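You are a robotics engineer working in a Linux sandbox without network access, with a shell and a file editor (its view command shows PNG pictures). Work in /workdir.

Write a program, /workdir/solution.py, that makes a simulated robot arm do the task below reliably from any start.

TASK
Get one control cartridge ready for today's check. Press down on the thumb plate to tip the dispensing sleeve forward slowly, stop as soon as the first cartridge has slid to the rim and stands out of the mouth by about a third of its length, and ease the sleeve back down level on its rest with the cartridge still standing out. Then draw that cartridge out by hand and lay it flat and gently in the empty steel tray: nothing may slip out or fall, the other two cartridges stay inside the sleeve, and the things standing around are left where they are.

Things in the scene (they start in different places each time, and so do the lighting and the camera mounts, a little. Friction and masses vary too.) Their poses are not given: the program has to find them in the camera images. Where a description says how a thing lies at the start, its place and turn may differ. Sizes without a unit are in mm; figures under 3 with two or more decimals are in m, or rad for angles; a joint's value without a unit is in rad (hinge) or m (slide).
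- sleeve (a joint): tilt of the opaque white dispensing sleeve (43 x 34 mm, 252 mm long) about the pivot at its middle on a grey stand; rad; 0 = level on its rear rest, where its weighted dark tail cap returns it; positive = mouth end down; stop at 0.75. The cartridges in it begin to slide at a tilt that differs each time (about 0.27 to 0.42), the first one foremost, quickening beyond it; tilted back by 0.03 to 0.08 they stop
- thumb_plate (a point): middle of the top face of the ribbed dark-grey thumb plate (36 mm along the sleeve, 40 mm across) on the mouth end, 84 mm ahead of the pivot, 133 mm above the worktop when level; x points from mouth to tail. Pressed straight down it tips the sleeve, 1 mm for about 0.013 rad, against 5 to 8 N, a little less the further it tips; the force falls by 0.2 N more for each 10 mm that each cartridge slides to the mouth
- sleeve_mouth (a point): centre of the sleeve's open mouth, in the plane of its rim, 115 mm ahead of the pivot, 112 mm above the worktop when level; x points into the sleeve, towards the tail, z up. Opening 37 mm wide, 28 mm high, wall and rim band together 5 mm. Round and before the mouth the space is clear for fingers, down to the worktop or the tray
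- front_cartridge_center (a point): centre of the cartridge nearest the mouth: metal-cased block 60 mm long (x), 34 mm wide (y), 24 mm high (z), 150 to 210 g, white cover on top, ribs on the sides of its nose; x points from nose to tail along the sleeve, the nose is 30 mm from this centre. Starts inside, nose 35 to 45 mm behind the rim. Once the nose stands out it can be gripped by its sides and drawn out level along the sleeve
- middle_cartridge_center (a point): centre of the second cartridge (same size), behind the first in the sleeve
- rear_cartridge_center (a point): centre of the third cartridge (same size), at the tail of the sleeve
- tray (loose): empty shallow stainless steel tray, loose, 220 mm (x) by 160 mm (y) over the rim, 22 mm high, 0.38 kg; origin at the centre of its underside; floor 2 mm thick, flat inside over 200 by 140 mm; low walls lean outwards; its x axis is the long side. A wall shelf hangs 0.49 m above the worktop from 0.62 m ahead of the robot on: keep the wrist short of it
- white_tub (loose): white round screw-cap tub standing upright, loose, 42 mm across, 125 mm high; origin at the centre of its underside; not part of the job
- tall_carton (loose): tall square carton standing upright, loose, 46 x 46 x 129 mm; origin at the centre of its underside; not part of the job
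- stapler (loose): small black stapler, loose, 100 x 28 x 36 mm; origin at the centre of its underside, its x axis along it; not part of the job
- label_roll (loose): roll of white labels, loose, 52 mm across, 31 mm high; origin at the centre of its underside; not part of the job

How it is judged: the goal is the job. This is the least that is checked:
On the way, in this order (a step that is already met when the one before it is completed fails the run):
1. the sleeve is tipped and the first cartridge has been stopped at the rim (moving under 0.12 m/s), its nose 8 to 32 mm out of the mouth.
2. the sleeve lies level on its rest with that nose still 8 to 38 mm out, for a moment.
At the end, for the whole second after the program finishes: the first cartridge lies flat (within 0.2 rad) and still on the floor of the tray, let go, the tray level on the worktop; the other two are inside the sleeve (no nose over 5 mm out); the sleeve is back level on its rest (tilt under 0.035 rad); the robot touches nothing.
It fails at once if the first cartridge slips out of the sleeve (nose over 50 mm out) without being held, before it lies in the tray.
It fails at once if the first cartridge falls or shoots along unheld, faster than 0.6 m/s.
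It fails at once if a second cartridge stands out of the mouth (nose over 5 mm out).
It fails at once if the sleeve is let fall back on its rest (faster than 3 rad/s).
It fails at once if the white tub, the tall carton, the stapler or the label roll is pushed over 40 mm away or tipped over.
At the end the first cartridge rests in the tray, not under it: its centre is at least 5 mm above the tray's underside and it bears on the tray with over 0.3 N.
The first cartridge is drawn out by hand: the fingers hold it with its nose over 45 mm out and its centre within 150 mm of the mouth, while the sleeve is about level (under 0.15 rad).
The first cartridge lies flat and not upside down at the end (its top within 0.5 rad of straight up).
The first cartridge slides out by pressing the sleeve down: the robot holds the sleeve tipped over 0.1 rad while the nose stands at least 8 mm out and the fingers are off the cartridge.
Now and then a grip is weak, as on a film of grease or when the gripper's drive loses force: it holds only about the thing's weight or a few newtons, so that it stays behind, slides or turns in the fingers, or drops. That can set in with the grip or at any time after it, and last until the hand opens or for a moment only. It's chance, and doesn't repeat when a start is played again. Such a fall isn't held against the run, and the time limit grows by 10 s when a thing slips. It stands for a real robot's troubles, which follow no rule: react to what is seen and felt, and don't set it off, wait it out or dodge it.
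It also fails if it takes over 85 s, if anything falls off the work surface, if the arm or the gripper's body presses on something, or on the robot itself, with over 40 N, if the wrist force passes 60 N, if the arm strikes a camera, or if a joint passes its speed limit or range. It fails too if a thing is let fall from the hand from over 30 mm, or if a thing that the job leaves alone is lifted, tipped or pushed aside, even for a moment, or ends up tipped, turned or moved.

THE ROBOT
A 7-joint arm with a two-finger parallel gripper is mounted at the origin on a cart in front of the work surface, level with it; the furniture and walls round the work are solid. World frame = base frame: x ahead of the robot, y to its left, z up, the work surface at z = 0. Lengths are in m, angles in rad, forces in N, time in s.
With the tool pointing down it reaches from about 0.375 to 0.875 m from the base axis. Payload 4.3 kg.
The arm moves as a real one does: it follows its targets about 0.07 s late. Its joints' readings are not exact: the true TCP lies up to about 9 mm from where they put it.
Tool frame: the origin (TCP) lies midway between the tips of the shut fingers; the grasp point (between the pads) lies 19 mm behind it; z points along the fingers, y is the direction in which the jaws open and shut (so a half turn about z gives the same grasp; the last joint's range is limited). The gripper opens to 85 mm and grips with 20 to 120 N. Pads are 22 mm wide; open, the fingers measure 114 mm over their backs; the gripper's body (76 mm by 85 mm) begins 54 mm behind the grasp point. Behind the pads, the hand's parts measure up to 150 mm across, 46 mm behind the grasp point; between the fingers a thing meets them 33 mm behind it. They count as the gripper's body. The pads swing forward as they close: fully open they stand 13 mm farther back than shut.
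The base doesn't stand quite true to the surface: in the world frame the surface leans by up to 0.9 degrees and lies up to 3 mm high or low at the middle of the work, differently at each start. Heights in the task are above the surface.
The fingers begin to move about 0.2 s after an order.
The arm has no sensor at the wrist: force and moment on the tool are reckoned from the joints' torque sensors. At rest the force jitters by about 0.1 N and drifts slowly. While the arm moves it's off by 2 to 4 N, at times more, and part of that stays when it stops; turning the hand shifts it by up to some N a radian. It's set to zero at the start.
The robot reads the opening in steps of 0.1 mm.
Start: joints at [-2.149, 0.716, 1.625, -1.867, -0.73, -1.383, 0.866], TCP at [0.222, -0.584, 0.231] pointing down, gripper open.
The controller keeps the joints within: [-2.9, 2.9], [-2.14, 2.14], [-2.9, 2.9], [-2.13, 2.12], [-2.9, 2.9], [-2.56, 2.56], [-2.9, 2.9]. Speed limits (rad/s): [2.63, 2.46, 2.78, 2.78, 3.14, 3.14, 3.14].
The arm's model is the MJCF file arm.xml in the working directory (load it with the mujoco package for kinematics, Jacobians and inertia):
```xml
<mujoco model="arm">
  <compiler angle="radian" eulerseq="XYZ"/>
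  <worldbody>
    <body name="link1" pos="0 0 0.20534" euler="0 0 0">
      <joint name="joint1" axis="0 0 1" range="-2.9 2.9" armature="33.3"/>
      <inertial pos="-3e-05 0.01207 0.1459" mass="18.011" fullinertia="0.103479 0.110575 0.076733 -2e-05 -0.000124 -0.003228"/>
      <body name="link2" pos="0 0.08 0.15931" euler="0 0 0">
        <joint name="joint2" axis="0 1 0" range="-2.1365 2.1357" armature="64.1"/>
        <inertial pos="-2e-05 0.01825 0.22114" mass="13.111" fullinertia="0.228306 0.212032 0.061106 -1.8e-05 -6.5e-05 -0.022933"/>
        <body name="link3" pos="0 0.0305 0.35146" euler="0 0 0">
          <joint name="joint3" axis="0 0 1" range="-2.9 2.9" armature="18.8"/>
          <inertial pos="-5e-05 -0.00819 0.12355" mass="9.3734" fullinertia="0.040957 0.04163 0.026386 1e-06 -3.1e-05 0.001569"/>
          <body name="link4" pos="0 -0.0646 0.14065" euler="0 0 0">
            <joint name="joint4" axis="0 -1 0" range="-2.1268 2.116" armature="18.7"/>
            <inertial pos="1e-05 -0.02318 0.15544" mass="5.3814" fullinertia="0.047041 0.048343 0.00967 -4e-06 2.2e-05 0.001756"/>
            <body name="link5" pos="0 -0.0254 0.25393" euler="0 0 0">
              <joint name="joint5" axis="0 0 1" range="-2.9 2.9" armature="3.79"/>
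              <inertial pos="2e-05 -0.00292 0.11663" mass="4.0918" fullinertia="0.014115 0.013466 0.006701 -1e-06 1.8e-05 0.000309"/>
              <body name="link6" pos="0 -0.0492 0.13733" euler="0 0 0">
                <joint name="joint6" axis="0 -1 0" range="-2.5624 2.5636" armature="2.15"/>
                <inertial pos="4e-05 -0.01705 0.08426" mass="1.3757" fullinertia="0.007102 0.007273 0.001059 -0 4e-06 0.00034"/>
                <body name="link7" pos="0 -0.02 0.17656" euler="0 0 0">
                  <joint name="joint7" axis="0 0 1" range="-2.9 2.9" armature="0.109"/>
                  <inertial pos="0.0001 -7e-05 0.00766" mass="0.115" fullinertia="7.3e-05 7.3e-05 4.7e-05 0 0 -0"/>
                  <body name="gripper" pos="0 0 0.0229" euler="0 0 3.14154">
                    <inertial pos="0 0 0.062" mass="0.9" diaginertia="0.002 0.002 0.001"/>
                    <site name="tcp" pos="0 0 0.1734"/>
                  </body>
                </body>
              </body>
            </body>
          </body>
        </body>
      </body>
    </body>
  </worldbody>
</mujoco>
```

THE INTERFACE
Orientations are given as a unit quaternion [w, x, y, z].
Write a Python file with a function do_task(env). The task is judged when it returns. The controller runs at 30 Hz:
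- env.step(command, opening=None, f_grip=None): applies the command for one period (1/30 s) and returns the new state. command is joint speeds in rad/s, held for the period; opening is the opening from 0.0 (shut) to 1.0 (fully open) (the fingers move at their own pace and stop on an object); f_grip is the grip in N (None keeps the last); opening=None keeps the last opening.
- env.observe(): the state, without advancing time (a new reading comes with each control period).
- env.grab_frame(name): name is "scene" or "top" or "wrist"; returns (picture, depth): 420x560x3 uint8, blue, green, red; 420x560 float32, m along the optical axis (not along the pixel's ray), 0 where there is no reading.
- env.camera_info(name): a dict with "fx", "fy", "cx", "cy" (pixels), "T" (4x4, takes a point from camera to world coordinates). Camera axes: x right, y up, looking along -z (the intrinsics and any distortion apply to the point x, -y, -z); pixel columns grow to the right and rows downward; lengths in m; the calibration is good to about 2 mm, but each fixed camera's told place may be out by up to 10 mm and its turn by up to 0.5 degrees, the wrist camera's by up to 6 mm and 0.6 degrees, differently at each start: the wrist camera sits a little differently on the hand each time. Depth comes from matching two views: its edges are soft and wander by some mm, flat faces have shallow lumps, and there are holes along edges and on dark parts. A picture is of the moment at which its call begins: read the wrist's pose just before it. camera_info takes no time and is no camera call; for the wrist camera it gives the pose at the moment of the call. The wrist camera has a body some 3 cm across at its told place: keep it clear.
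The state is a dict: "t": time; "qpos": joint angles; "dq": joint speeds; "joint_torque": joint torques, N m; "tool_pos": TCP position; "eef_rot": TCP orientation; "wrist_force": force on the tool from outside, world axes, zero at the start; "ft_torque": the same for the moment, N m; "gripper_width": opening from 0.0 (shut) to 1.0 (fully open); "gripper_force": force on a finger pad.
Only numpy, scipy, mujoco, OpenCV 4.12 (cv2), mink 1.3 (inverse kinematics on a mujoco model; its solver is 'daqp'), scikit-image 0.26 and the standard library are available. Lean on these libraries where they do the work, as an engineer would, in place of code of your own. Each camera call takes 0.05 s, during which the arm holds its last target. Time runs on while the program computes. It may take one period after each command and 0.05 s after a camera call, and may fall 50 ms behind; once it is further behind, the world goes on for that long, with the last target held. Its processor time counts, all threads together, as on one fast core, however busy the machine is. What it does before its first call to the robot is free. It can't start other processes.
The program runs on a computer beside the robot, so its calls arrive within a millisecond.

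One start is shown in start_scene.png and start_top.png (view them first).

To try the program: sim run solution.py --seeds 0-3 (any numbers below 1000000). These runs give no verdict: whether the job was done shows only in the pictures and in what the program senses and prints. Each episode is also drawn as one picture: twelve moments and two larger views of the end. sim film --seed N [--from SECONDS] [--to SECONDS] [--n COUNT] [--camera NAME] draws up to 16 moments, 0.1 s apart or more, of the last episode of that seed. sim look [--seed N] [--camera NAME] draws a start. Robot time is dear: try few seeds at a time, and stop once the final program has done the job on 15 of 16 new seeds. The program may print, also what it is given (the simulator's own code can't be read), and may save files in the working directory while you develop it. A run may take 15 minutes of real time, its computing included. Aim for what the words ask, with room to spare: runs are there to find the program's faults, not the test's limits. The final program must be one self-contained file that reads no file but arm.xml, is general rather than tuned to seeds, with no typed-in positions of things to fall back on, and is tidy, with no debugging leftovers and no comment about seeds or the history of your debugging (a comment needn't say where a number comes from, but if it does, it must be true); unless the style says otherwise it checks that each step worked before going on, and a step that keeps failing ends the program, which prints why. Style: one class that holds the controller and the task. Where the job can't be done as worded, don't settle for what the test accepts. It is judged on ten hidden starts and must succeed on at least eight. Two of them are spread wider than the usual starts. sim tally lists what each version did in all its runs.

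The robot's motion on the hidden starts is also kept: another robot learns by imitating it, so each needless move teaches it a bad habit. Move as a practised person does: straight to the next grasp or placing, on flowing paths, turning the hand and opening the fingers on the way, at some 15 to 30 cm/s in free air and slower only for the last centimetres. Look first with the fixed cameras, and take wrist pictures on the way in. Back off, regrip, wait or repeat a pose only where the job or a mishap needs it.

View /workdir/start_scene.png

View /workdir/start_top.png

```bash
cd /workdir; ls -la; sim --help; sim run --help; sim look --help; sim film --help; nproc; python -c "import matplotlib; print(1)"
```

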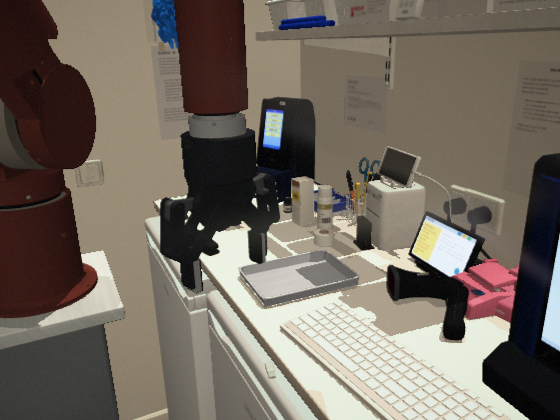

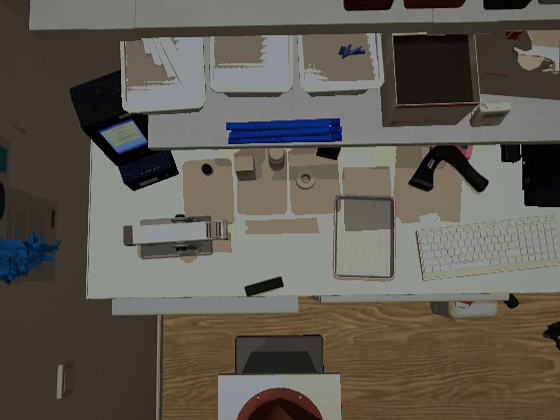

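```text
total 664
drwxr-xr-x  3 agent agent   4096 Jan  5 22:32 .
drwxr-xr-x 23 root  root    4096 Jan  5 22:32 ..
-rw-r--r--  1 agent agent   2430 Jan  1  1970 arm.xml
drwxr-xr-x  2 agent agent   4096 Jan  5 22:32 pics
-rw-r--r--  1 agent agent 365235 Jan  1  1970 start_scene.png
-rw-r--r--  1 agent agent 292090 Jan  1  1970 start_top.png
usage: sim [-h] {run,look,film,tally} ...

positional arguments:
  {run,look,film,tally}

options:
  -h, --help            show this help message and exit
usage: sim run [-h] [--seeds SEEDS] [--film] program

positional arguments:
  program

options:
  -h, --help     show this help message and exit
  --seeds SEEDS
  --film
usage: sim look [-h] [--seed SEED] [--camera CAMERA]

options:
  -h, --help       show this help message and exit
  --seed SEED
  --camera CAMERA
usage: sim film [-h] [--seed SEED] [--from START] [--to STOP] [--n N]
                [--camera CAMERA]

options:
  -h, --help       show this help message and exit
  --seed SEED
  --from START
  --to STOP
  --n N
  --camera CAMERA
4
Traceback (most recent call last):
  File "<string>", line 1, in <module>
    import matplotlib; print(1)
    ^^^^^^^^^^^^^^^^^
ModuleNotFoundError: No module named 'matplotlib'
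```

```bash
cd /workdir; mkdir -p d; cat > grab.py <<'E'
import numpy as np, pickle, glob
def do_task(env):
    out={}
    s=env.observe()
    for n in ["top","scene","wrist"]:
        ci=env.camera_info(n); out[n]=(*env.grab_frame(n),ci)
    out['s']=s
    print(s, out['top'][2], out['scene'][2], out['wrist'][2], [a for a in dir(env) if not a.startswith('_')])
    tag="%d"%(abs(out['top'][2]['T'][0,3])*1e7%1e5)
    print("tag",tag)
    pickle.dump(out,open(f"d/g{tag}.pkl","wb"))
E
time sim run grab.py --seeds 0-11 > grab.log; head -60 grab.log; grep -E "tag|seed" grab.log; ls d pics
```

```text
seed 0: ran (1.45 s)
  peaks (forces smoothed over 0.04 s; joint_speed as a share of its limit): {'wrist_N': 0.04, 'joint_speed': 0.0}
  printed:
    {'t': 0.0, 'qpos': array([-2.14940367,  0.71621283,  1.624321  , -1.86708339, -0.72986047,
           -1.38331319,  0.86590721]), 'dq': array([-8.51095794e-04, -3.26139586e-04, -6.82905835e-04, -7.51249781e-05,
            2.20433213e-04,  1.09779993e-03,  1.00169239e-04]), 'joint_torque': array([-6.77265470e-02, -1.14785275e+02,  2.65023539e+01,  2.40301674e+01,
           -1.70648759e+00,  5.54416330e-02,  4.54772904e-03]), 'tool_pos': array([ 0.22169784, -0.58412575,  0.23090911]), 'eef_rot': array([-3.18651963e-04,  8.23071664e-01, -5.67937397e-01, -2.18657694e-04]), 'wrist_force': array([0., 0., 0.]), 'ft_torque': array([-0.00430941, -0.00278749, -0.00648204]), 'gripper_force': 0.0, 'gripper_width': 0.9999531615925058} {'fx': 526.3255221373008, 'fy': 526.3255221373008, 'cx': 271.5883923084108, 'cy': 213.80881579747452, 'T': array([[-1.96778452e-04,  9.92419138e-01, -1.22899211e-01,
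             4.11373638e-01],
           [-9.99977591e-01, -1.01768213e-03, -6.61674860e-03,
             3.24926947e-03],
           [-6.69166027e-03,  1.22895155e-01,  9.92397099e-01,
             1.41181892e+00],
           [ 0.00000000e+00,  0.00000000e+00,  0.00000000e+00,
             1.00000000e+00]])} {'fx': 480.77428563640206, 'fy': 480.77428563640206, 'cx': 280.6813119932964, 'cy': 206.64496320325878, 'T': array([[ 0.90522313,  0.15471105, -0.39577212,  0.06866047],
           [-0.42331784,  0.24710165, -0.87163225, -1.07475135],
           [-0.0370552 ,  0.95655908,  0.28917408,  0.46160976],
           [ 0.        ,  0.        ,  0.        ,  1.        ]])} {'fx': 294.1313167336614, 'fy': 294.1313167336614, 'cx': 276.593863997028, 'cy': 206.84159544950745, 'T': array([[-9.35092552e-01,  3.40510313e-01,  9.82580634e-02,
             2.42644217e-01],
           [-3.54403381e-01, -8.98118450e-01, -2.60348790e-01,
            -6.52276440e-01],
           [-4.04068340e-04, -2.78273204e-01,  9.60501879e-01,
             3.74787486e-01],
           [ 0.00000000e+00,  0.00000000e+00,  0.00000000e+00,
             1.00000000e+00]])} ['MotionError', 'camera_info', 'grab_frame', 'observe', 'step']
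    tag 13736
seed 1: ran (1.45 s)
  peaks (forces smoothed over 0.04 s; joint_speed as a share of its limit): {'wrist_N': 0.03, 'joint_speed': 0.0}
  printed:
    {'t': 0.0, 'qpos': array([-2.14941293,  0.71622542,  1.62430957, -1.86708548, -0.72986012,
           -1.38330219,  0.86589788]), 'dq': array([-6.41906091e-04, -7.44899935e-05,  1.05064025e-03,  7.22835656e-04,
            2.46941922e-04,  7.00846858e-04,  5.44453670e-04]), 'joint_torque': array([ 1.39179784e+00, -1.16306640e+02,  2.13295333e+01,  2.92956738e+01,
           -1.65957409e+00,  8.52779722e-02,  4.42164518e-03]), 'tool_pos': array([ 0.22169155, -0.58412741,  0.23090088]), 'eef_rot': array([-3.26367272e-04,  8.23069603e-01, -5.67940379e-01, -2.18077165e-04]), 'wrist_force': array([0., 0., 0.]), 'ft_torque': array([ 0.00639654, -0.01463498,  0.00432991]), 'gripper_force': 0.0, 'gripper_width': 0.9999531615925058} {'fx': 526.3255221373008, 'fy': 526.3255221373008, 'cx': 271.5883923084108, 'cy': 213.80881579747452, 'T': array([[-0.01904781,  0.99605362, -0.08668549,  0.42325056],
           [-0.99981355, -0.01870112,  0.00480987,  0.00700696],
           [ 0.00316978,  0.08676095,  0.99622412,  1.40302338],
           [ 0.        ,  0.        ,  0.        ,  1.        ]])} {'fx': 480.77428563640206, 'fy': 480.77428563640206, 'cx': 280.6813119932964, 'cy': 206.64496320325878, 'T': array([[ 0.90501475,  0.14195388, -0.4009955 ,  0.092277  ],
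           [-0.42516369,  0.27178853, -0.8633463 , -1.05092207],
           [-0.01356938,  0.95182987,  0.30632626,  0.47315671],
           [ 0.        ,  0.        ,  0.        ,  1.        ]])} {'fx': 294.1313167336614, 'fy': 294.1313167336614, 'cx': 276.593863997028, 'cy': 206.84159544950745, 'T': array([[-9.35099292e-01,  3.40493771e-01,  9.82512418e-02,
             2.42624784e-01],
           [-3.54385592e-01, -8.98122956e-01, -2.60357463e-01,
            -6.52283444e-01],
           [-4.08398729e-04, -2.78278904e-01,  9.60500226e-01,
             3.74780281e-01],
           [ 0.00000000e+00,  0.00000000e+00,  0.00000000e+00,
             1.00000000e+00]])} ['MotionError', 'camera_info', 'grab_frame', 'observe', 'step']
    tag 32505
seed 2: ran (1.45 s)
  peaks (forces smoothed over 0.04 s; joint_speed as a share of its limit): {'wrist_N': 0.01, 'joint_speed': 0.0}
  printed:
    {'t': 0.0, 'qpos': array([-2.14938907,  0.71621658,  1.62431829, -1.86708449, -0.72986401,
           -1.38329628,  0.865901  ]), 'dq': array([ 5.06178241e-04,  2.86538161e-04,  6.16232509e-04, -5.77461070e-04,
            3.87277924e-04,  7.66665674e-05,  1.64206692e-04]), 'joint_torque': array([-4.15223195e-01, -8.71008306e+01,  2.08220698e+01,  2.96412518e+01,
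           -1.71399796e+00,  4.69279689e-02, -6.84649189e-04]), 'tool_pos': array([ 0.22171073, -0.58412516,  0.23090694]), 'eef_rot': array([-3.20975124e-04,  8.23077381e-01, -5.67929112e-01, -2.11394523e-04]), 'wrist_force': array([0., 0., 0.]), 'ft_torque': array([ 0.00161095,  0.00840441, -0.00457736]), 'gripper_force': 0.0, 'gripper_width': 0.9999531615925058} {'fx': 526.3255221373008, 'fy': 526.3255221373008, 'cx': 271.5883923084108, 'cy': 213.80881579747452, 'T': array([[-0.02985678,  0.99180819, -0.12419781,  0.39182977],
           [-0.99939394, -0.0318455 , -0.01405773, -0.0185077 ],
           [-0.01789772,  0.12370282,  0.99215789,  1.43356391],
           [ 0.        ,  0.        ,  0.        ,  1.        ]])} {'fx': 480.77428563640206, 'fy': 480.77428563640206, 'cx': 280.6813119932964, 'cy': 206.64496320325878, 'T': array([[ 0.90784118,  0.12208101, -0.40114913,  0.0613617 ],
           [-0.4193105 ,  0.26833099, -0.86728149, -1.07278403],
           [ 0.00176215,  0.95555989,  0.29479177,  0.45933795],
           [ 0.        ,  0.        ,  0.        ,  1.        ]])} {'fx': 294.1313167336614, 'fy': 294.1313167336614, 'cx': 276.593863997028, 'cy': 206.84159544950745, 'T': array([[-9.35090974e-01,  3.40514265e-01,  9.82593788e-02,
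             2.42636880e-01],
seed 0: ran (1.45 s)
    tag 13736
seed 1: ran (1.45 s)
    tag 32505
seed 2: ran (1.45 s)
    tag 18297
seed 3: ran (1.45 s)
    tag 91593
seed 4: ran (1.45 s)
    tag 11625
seed 5: ran (1.45 s)
    tag 49204
seed 6: ran (1.45 s)
    tag 58579
seed 7: ran (1.45 s)
    tag 63138
seed 8: ran (1.45 s)
    tag 7364
seed 9: ran (1.45 s)
    tag 90527
seed 10: ran (1.45 s)
    tag 20610
seed 11: ran (1.45 s)
    tag 50933
d:
g11625.pkl
g13736.pkl
g18297.pkl
g20610.pkl
g32505.pkl
g49204.pkl
g50933.pkl
g58579.pkl
g63138.pkl
g7364.pkl
g90527.pkl
g91593.pkl

pics:

real	0m16.250s
user	0m0.027s
sys	0m0.004s
```

```bash
cd /workdir; tail -5 grab.log | cut -c1-300; i=0; for t in $(grep tag grab.log | awk '{print $2}'); do mv d/g$t.pkl d/s$i.pkl; i=$((i+1)); done
cat > v.py <<'E'
import pickle,numpy as np,cv2
def cloud(dep,ci):
    v,u=np.indices(dep.shape)
    p=np.stack([(u-ci['cx'])/ci['fx']*dep,-(v-ci['cy'])/ci['fy']*dep,-dep],-1)
    return p@ci['T'][:3,:3].T+ci['T'][:3,3]
def hm(dep,ci,top=.16):
    z=cloud(dep,ci)[...,2]
    h=cv2.applyColorMap(np.clip((z+.02)/(top+.02)*255,0,255).astype('u1'),cv2.COLORMAP_TURBO);h[dep==0]=0
    return h
def grid(L,n): 
    L=list(L)
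    while len(L)%n: L.append(L[0]*0)
    return np.vstack([np.hstack(L[i:i+n]) for i in range(0,len(L),n)])
if __name__=="__main__":
    D=[pickle.load(open(f'd/s{i}.pkl','rb')) for i in range(12)]
    r=lambda a:cv2.resize(a[130:320,70:470],None,fx=1.5,fy=1.5)
    cv2.imwrite('a.png',grid([r(d['top'][0]) for d in D],3))
    cv2.imwrite('b.png',grid([r(hm(*d['top'][1:])) for d in D],3))
    cv2.imwrite('c.png',grid([d['scene'][0] for d in D[:4]]+[D[0]['wrist'][0],hm(*D[0]['wrist'][1:],.3)],3))
E
python v.py
```

View /workdir/a.png

View /workdir/b.png

View /workdir/c.png

```text
             3.74775995e-01],
           [ 0.00000000e+00,  0.00000000e+00,  0.00000000e+00,
             1.00000000e+00]])} ['MotionError', 'camera_info', 'grab_frame', 'observe', 'step']
    tag 50933
12 run
```

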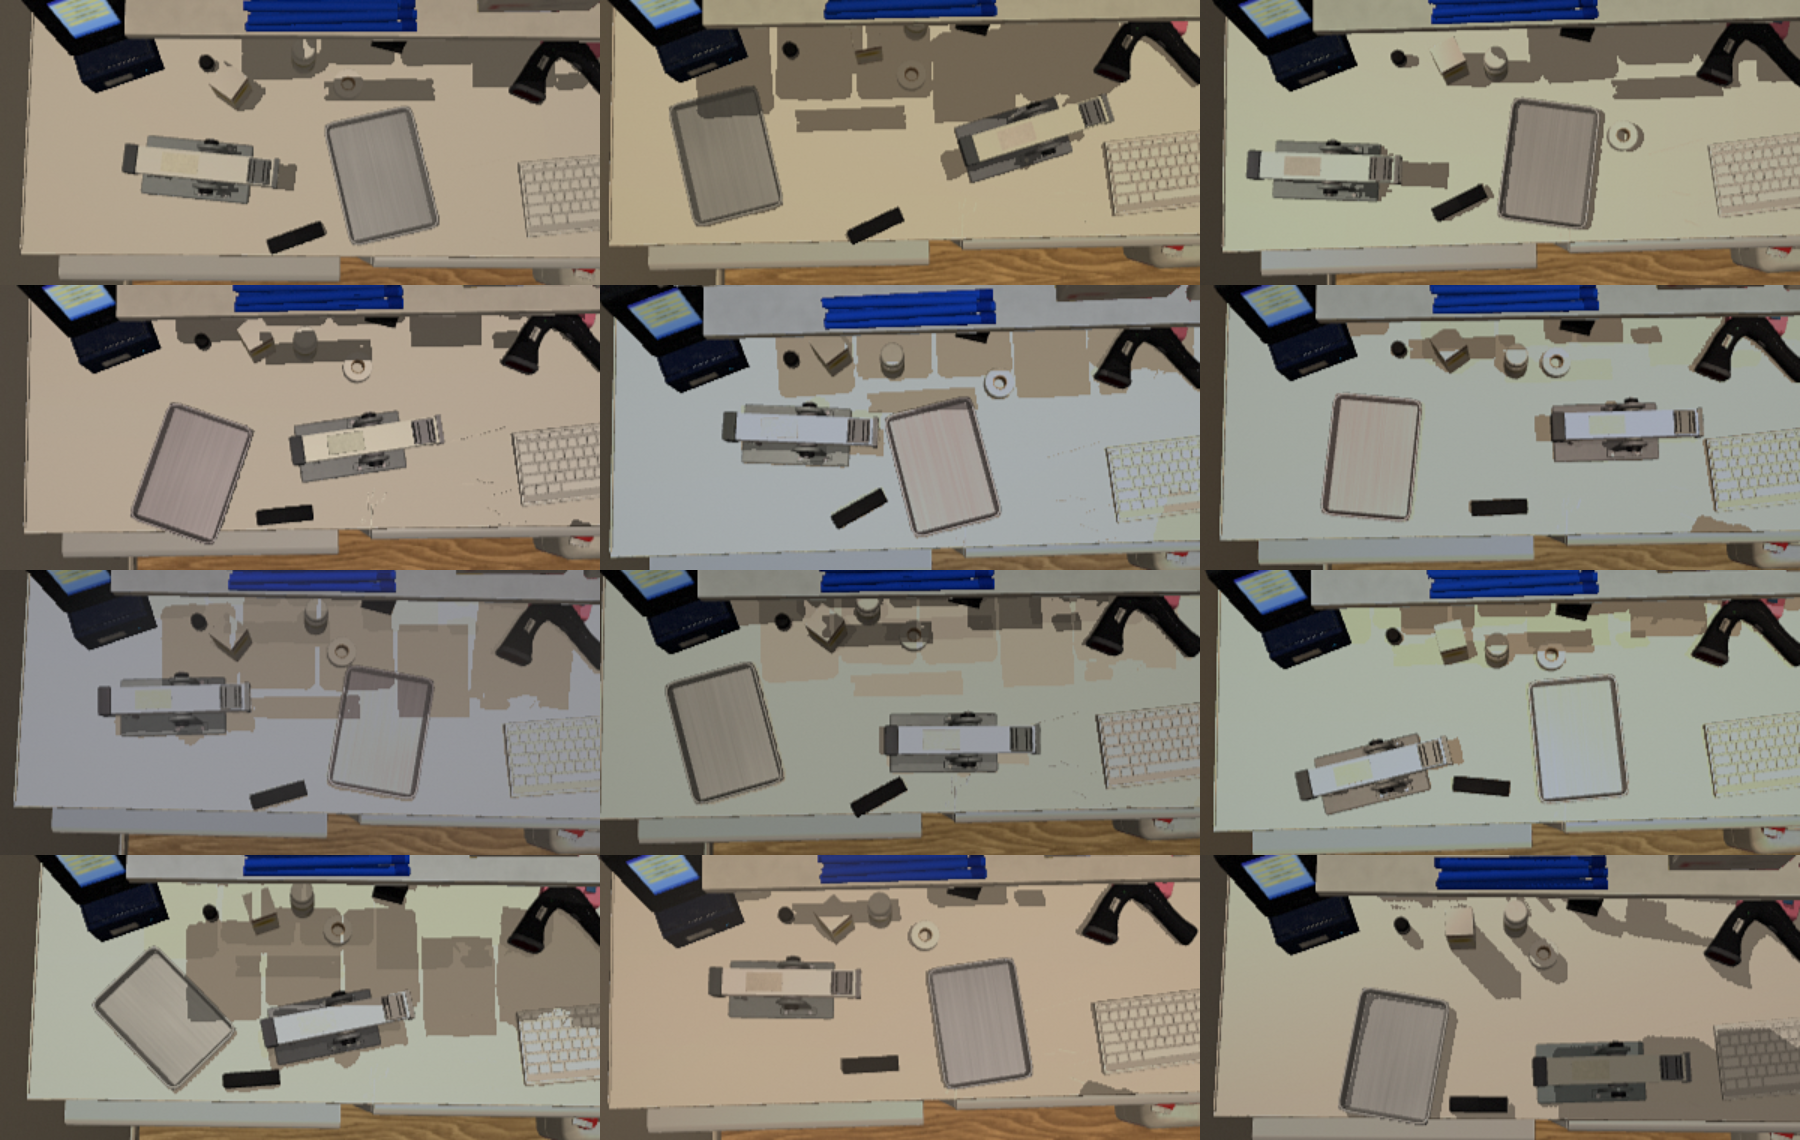

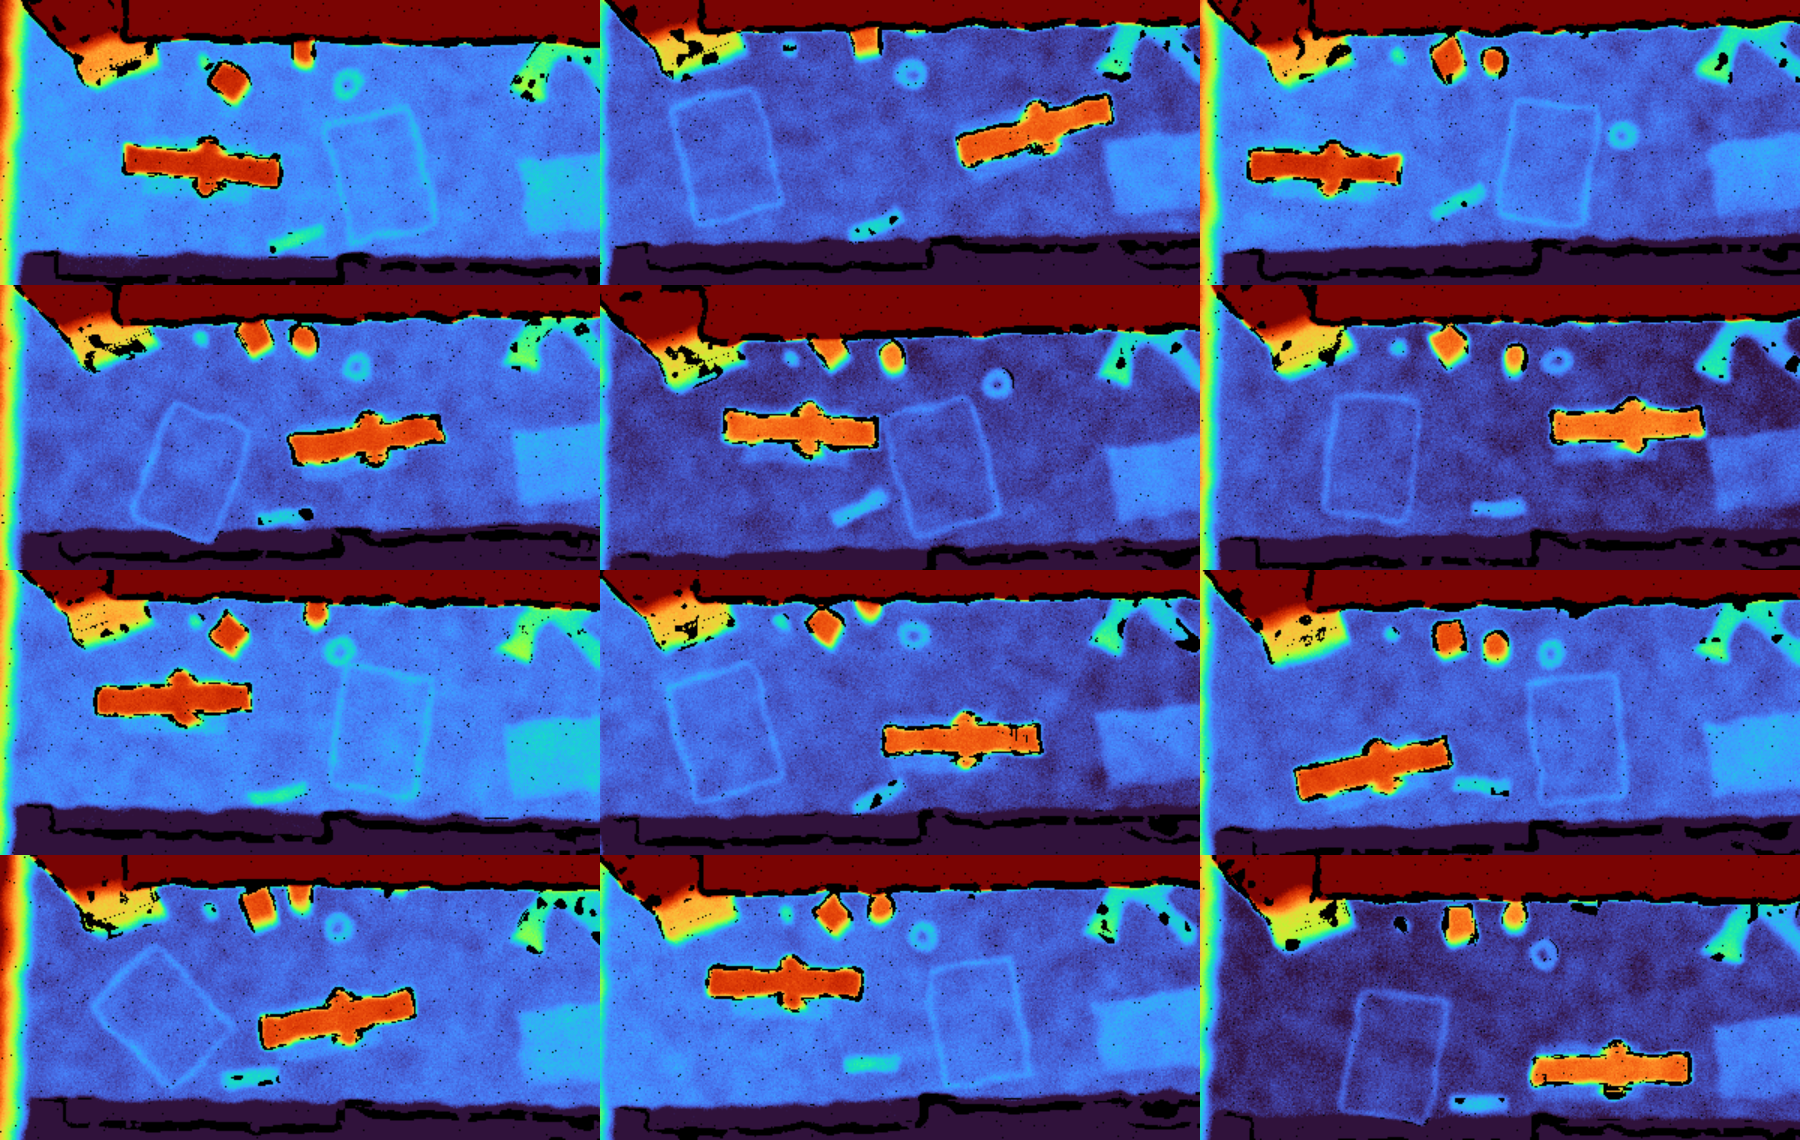

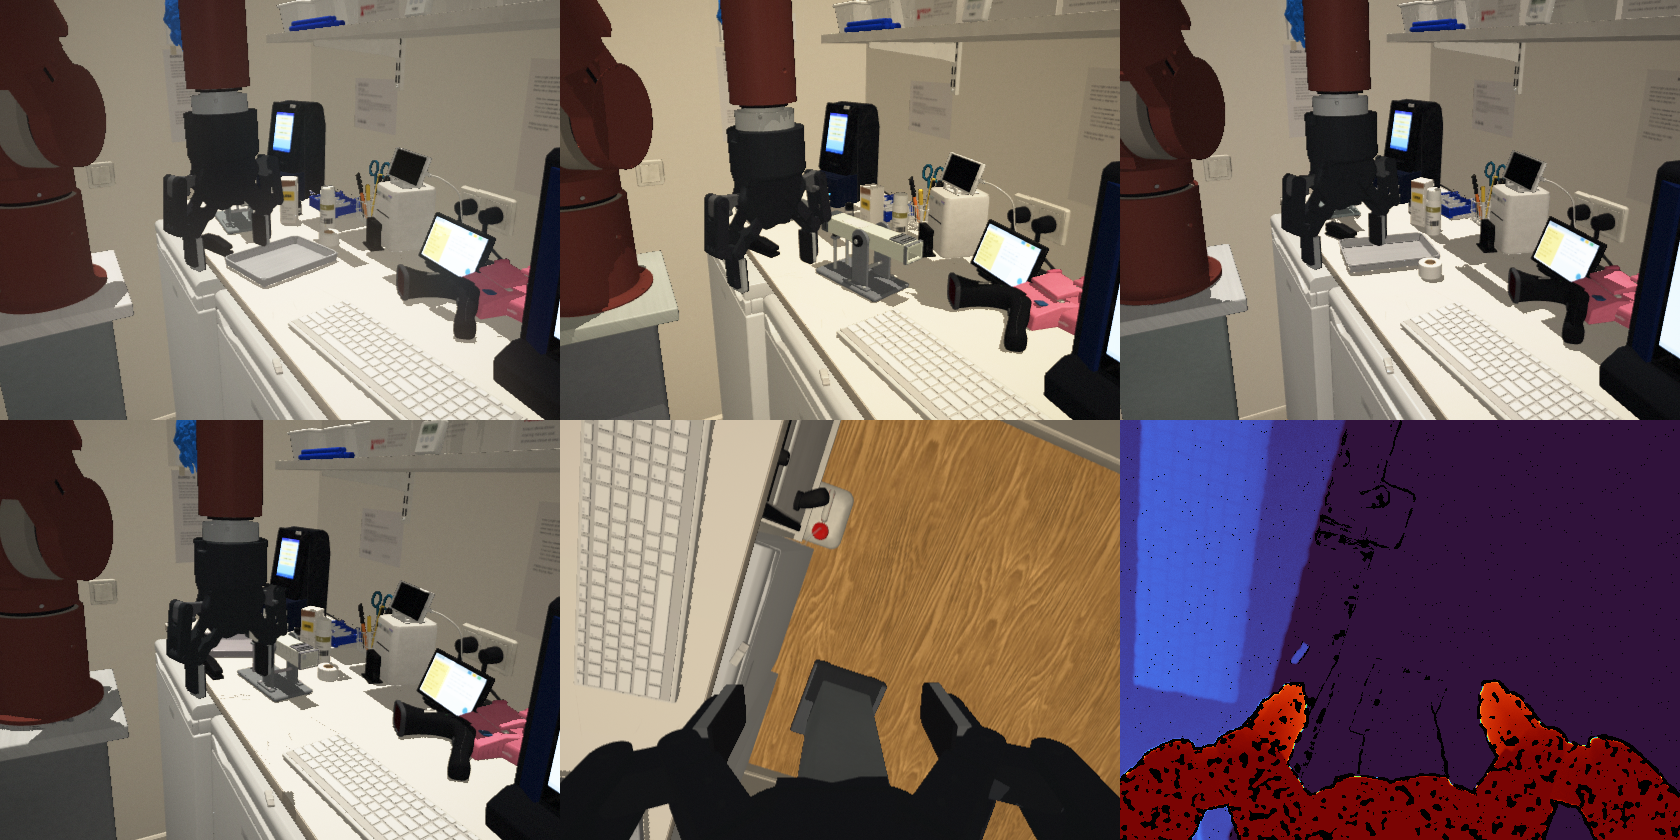

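```bash
cd /workdir; cat > top.py <<'E'
import pickle,numpy as np,cv2,time
from v import *
from scipy import ndimage
ims=[]
for i in range(12):
    d=pickle.load(open(f'd/s{i}.pkl','rb')); im,dep,ci=d['top']
    P=cloud(dep,ci); ok=(dep>0)&(P[...,0]>.27)&(P[...,0]<.75)&(abs(P[...,1])<.6)
    Q=P[ok&(abs(P[...,2])<.04)][::5]; c=np.array([0,0,np.median(Q[:,2])]);A=np.c_[Q[:,:2],np.ones(len(Q))]
    for tol in(.012,.008,.005,.005):
        m=abs(A@c-Q[:,2])<tol; c=np.linalg.lstsq(A[m],Q[m,2],rcond=None)[0]
    H=P[...,2]-P[...,:2]@c[:2]-c[2]
    lab,n=ndimage.label(ok&(H>.11)&(H<.15))
    for k in range(1,n+1):
        S=P[lab==k]
        if len(S)<800: continue
        m=S.mean(0);a=np.linalg.svd(S[:,:2]-m[:2],full_matrices=False)[2][0]
        if a[1]>0:a=-a
        s=(S[:,:2]-m[:2])@a; lo,hi=np.percentile(s,[.5,99.5])
        print(i,c.round(4),np.std((A@c-Q[:,2])[abs(A@c-Q[:,2])<.008]).round(4),len(S),m.round(3),np.arctan2(a[0],-a[1]).round(3),lo.round(3),hi.round(3),np.median(H[lab==k]).round(4))
        u,w=np.meshgrid(np.arange(-.15,.15,.0005),np.arange(-.06,.06,.0005))
        X=m+u[...,None]*np.r_[a,0]+w[...,None]*np.r_[a[1],-a[0],0]
        p=(X-ci['T'][:3,3])@ci['T'][:3,:3]
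        ims.append(cv2.remap(im,(ci['cx']+ci['fx']*p[...,0]/-p[...,2]).astype('f4'),(ci['cy']-ci['fy']*p[...,1]/-p[...,2]).astype('f4'),cv2.INTER_LINEAR))
cv2.imwrite('a.png',grid(ims,3))
E
python top.py
cat > kin.py <<'E'
import mujoco,mink,numpy as np
from scipy.spatial.transform import Rotation as Ro, Slerp
np.set_printoptions(precision=2,suppress=True,linewidth=200)
m=mujoco.MjModel.from_xml_path('arm.xml');q0=np.array([-2.149, 0.716, 1.625, -1.867, -0.73, -1.383, 0.866])
def R(yaw,lean):
    a=np.array([np.sin(yaw),-np.cos(yaw),0]);z=np.array([0,0,-1.]);y=np.cross(z,a)
    z=z*np.cos(lean)-a*np.sin(lean);return np.c_[np.cross(y,z),y,z]
for p,yaw,lean in [((.55,-.25,.13),.3,0),((.55,-.25,.13),.3,.6),((.38,-.2,.1),0,0),((.38,-.2,.1),0,.6),((.4,.05,.1),-.2,0),((.4,.05,.1),-.2,.6),((.38,.2,.1),-.2,.6),((.38,.0,.1),-.2,0),((.42,0,.01),0,0),((.4,.3,.01),0,0)]:
    c=mink.Configuration(m);c.update(q0);t=mink.FrameTask('tcp','site',1,.3);po=mink.PostureTask(m,np.array([0,1,1,0,0,0,0])*.003);po.set_target(q0)
    T0=c.get_transform_frame_to_world('tcp','site');T1=mink.SE3.from_rotation_and_translation(mink.SO3.from_matrix(R(yaw,lean)),np.array(p))
    for s in np.r_[np.linspace(0,1,60),np.ones(20)]:
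        t.set_target(mink.SE3.from_rotation_and_translation(T0.rotation().interpolate(T1.rotation(),s),T0.translation()*(1-s)+s*T1.translation()))
        c.integrate_inplace(mink.solve_ik(c,[t,po],1/30,'daqp',damping=1e-4,limits=[mink.ConfigurationLimit(m,min_distance_from_limits=.04)]),1/30)
    print(p,yaw,lean,c.q,'err',np.linalg.norm(t.compute_error(c)).round(4),c.data.xpos[4:8].ravel())
E
python kin.py
```

View /workdir/a.png

```text
0 [-0.0042  0.0078  0.0132] 0.0035 1212 [0.502 0.509 0.145] 1.556 -0.228 0.245 0.1298
0 [-0.0042  0.0078  0.0132] 0.0035 1638 [0.505 0.174 0.138] -0.101 -0.124 0.119 0.1267
1 [-0.0133  0.0057  0.0039] 0.0035 1287 [0.505 0.522 0.13 ] 1.569 -0.233 0.242 0.1298
1 [-0.0133  0.0057  0.0039] 0.0035 1718 [ 0.524 -0.21   0.122] 0.285 -0.119 0.13 0.1268
2 [0.0015 0.0124 0.0033] 0.0036 1291 [0.508 0.512 0.14 ] 1.569 -0.235 0.239 0.1294
2 [0.0015 0.0124 0.0033] 0.0036 1593 [0.496 0.297 0.135] -0.064 -0.124 0.117 0.1283
3 [ 0.0104 -0.002  -0.0049] 0.0036 1194 [0.508 0.503 0.13 ] -1.562 -0.241 0.234 0.1299
3 [ 0.0104 -0.002  -0.0049] 0.0036 1636 [ 0.499 -0.104  0.127] 0.141 -0.116 0.124 0.128
4 [-0.0111 -0.0009 -0.0013] 0.0035 1334 [0.5   0.515 0.123] 1.57 -0.228 0.247 0.1303
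4 [-0.0111 -0.0009 -0.0013] 0.0035 1652 [0.548 0.159 0.119] -0.091 -0.121 0.117 0.1272
5 [-0.0042  0.0111 -0.0063] 0.0036 1188 [0.51  0.51  0.128] -1.569 -0.237 0.237 0.1306
5 [-0.0042  0.0111 -0.0063] 0.0036 1701 [ 0.531 -0.211  0.116] 0.012 -0.119 0.122 0.1274
6 [-0.0111 -0.0021  0.0145] 0.0036 1309 [0.505 0.506 0.138] -1.565 -0.243 0.233 0.1305
6 [-0.0111 -0.0021  0.0145] 0.0036 1713 [0.536 0.203 0.134] 0.057 -0.124 0.12 0.1271
7 [ 0.0111  0.0125 -0.0084] 0.0036 1248 [0.505 0.511 0.134] -1.563 -0.243 0.232 0.1299
7 [ 0.0111  0.0125 -0.0084] 0.0036 1605 [ 0.475 -0.12   0.122] -0.001 -0.123 0.12 0.1275
8 [-0.0067 -0.002   0.004 ] 0.0036 1220 [0.507 0.506 0.13 ] -1.571 -0.241 0.235 0.1299
8 [-0.0067 -0.002   0.004 ] 0.0036 1786 [0.449 0.208 0.128] 0.191 -0.12 0.123 0.1285
9 [-0.0085 -0.006   0.0065] 0.0036 1258 [0.508 0.515 0.129] 1.563 -0.236 0.238 0.1302
9 [-0.0085 -0.006   0.0065] 0.0036 1730 [ 0.503 -0.039  0.128] 0.205 -0.124 0.125 0.1265
10 [-0.0126  0.0115  0.0111] 0.0036 1213 [0.5   0.512 0.141] 1.564 -0.229 0.247 0.1301
10 [-0.0126  0.0115  0.0111] 0.0036 1616 [0.555 0.177 0.132] -0.034 -0.122 0.119 0.1269
11 [-0.0031 -0.0061 -0.0093] 0.0035 1300 [0.502 0.513 0.116] 1.569 -0.23 0.246 0.1301
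11 [-0.0031 -0.0061 -0.0093] 0.0035 1665 [ 0.423 -0.175  0.117] 0.031 -0.125 0.122 0.1278
(0.55, -0.25, 0.13) 0.3 0 [-1.33  0.81  1.51 -2.03 -0.88 -1.22  1.82] err 0.0 [ 0.2  -0.36  0.66  0.4  -0.26  0.55  0.54 -0.23  0.5   0.55 -0.25  0.33]
(0.55, -0.25, 0.13) 0.3 0.6 [-1.3   1.1   1.43 -1.47 -0.5  -1.61  1.37] err 0.0 [ 0.22 -0.42  0.53  0.47 -0.41  0.49  0.61 -0.43  0.45  0.58 -0.36  0.29]
(0.38, -0.2, 0.1) 0 0 [-0.3   0.49 -0.09 -2.09  0.08 -0.57  1.12] err 0.0005 [ 0.23 -0.02  0.8   0.34 -0.11  0.59  0.39 -0.18  0.47  0.38 -0.2   0.3 ]
(0.38, -0.2, 0.1) 0 0.6 [-1.59  0.76  1.24 -2.09 -0.19 -1.02  1.32] err 0.0001 [ 0.08 -0.39  0.68  0.28 -0.37  0.52  0.38 -0.39  0.42  0.38 -0.31  0.26]
(0.4, 0.05, 0.1) -0.2 0 [ 0.45  0.52 -0.27 -2.09  0.25 -0.56  1.77] err 0.0005 [0.19 0.14 0.8  0.33 0.12 0.59 0.4  0.07 0.47 0.4  0.05 0.3 ]
(0.4, 0.05, 0.1) -0.2 0.6 [-0.29  0.59 -0.09 -2.09  0.93 -0.84  0.63] err 0.0005 [ 0.27 -0.03  0.78  0.36 -0.11  0.55  0.38 -0.15  0.41  0.38 -0.06  0.26]
(0.38, 0.2, 0.1) -0.2 0.6 [ 0.43  0.75 -0.61 -2.09  1.42 -1.01  0.55] err 0.0012 [ 0.26  0.18  0.75  0.35  0.06  0.54  0.36 -0.    0.41  0.36  0.09  0.26]
(0.38, 0.0, 0.1) -0.2 0 [ 0.45  0.56 -0.43 -2.09  0.42 -0.58  1.49] err 0.0005 [ 0.19  0.15  0.8   0.33  0.09  0.59  0.39  0.02  0.47  0.38 -0.    0.3 ]
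(0.42, 0, 0.01) 0 0 [ 0.24  0.71 -0.18 -2.09  0.32 -0.37  1.38] err 0.0003 [ 0.29  0.12  0.74  0.38  0.08  0.51  0.42  0.02  0.38  0.42 -0.    0.21]
(0.4, 0.3, 0.01) 0 0 [ 0.54  0.66  0.26 -2.09 -0.38 -0.43  2.66] err 0.0004 [0.25 0.2  0.74 0.31 0.28 0.51 0.38 0.31 0.38 0.4  0.3  0.21]
```

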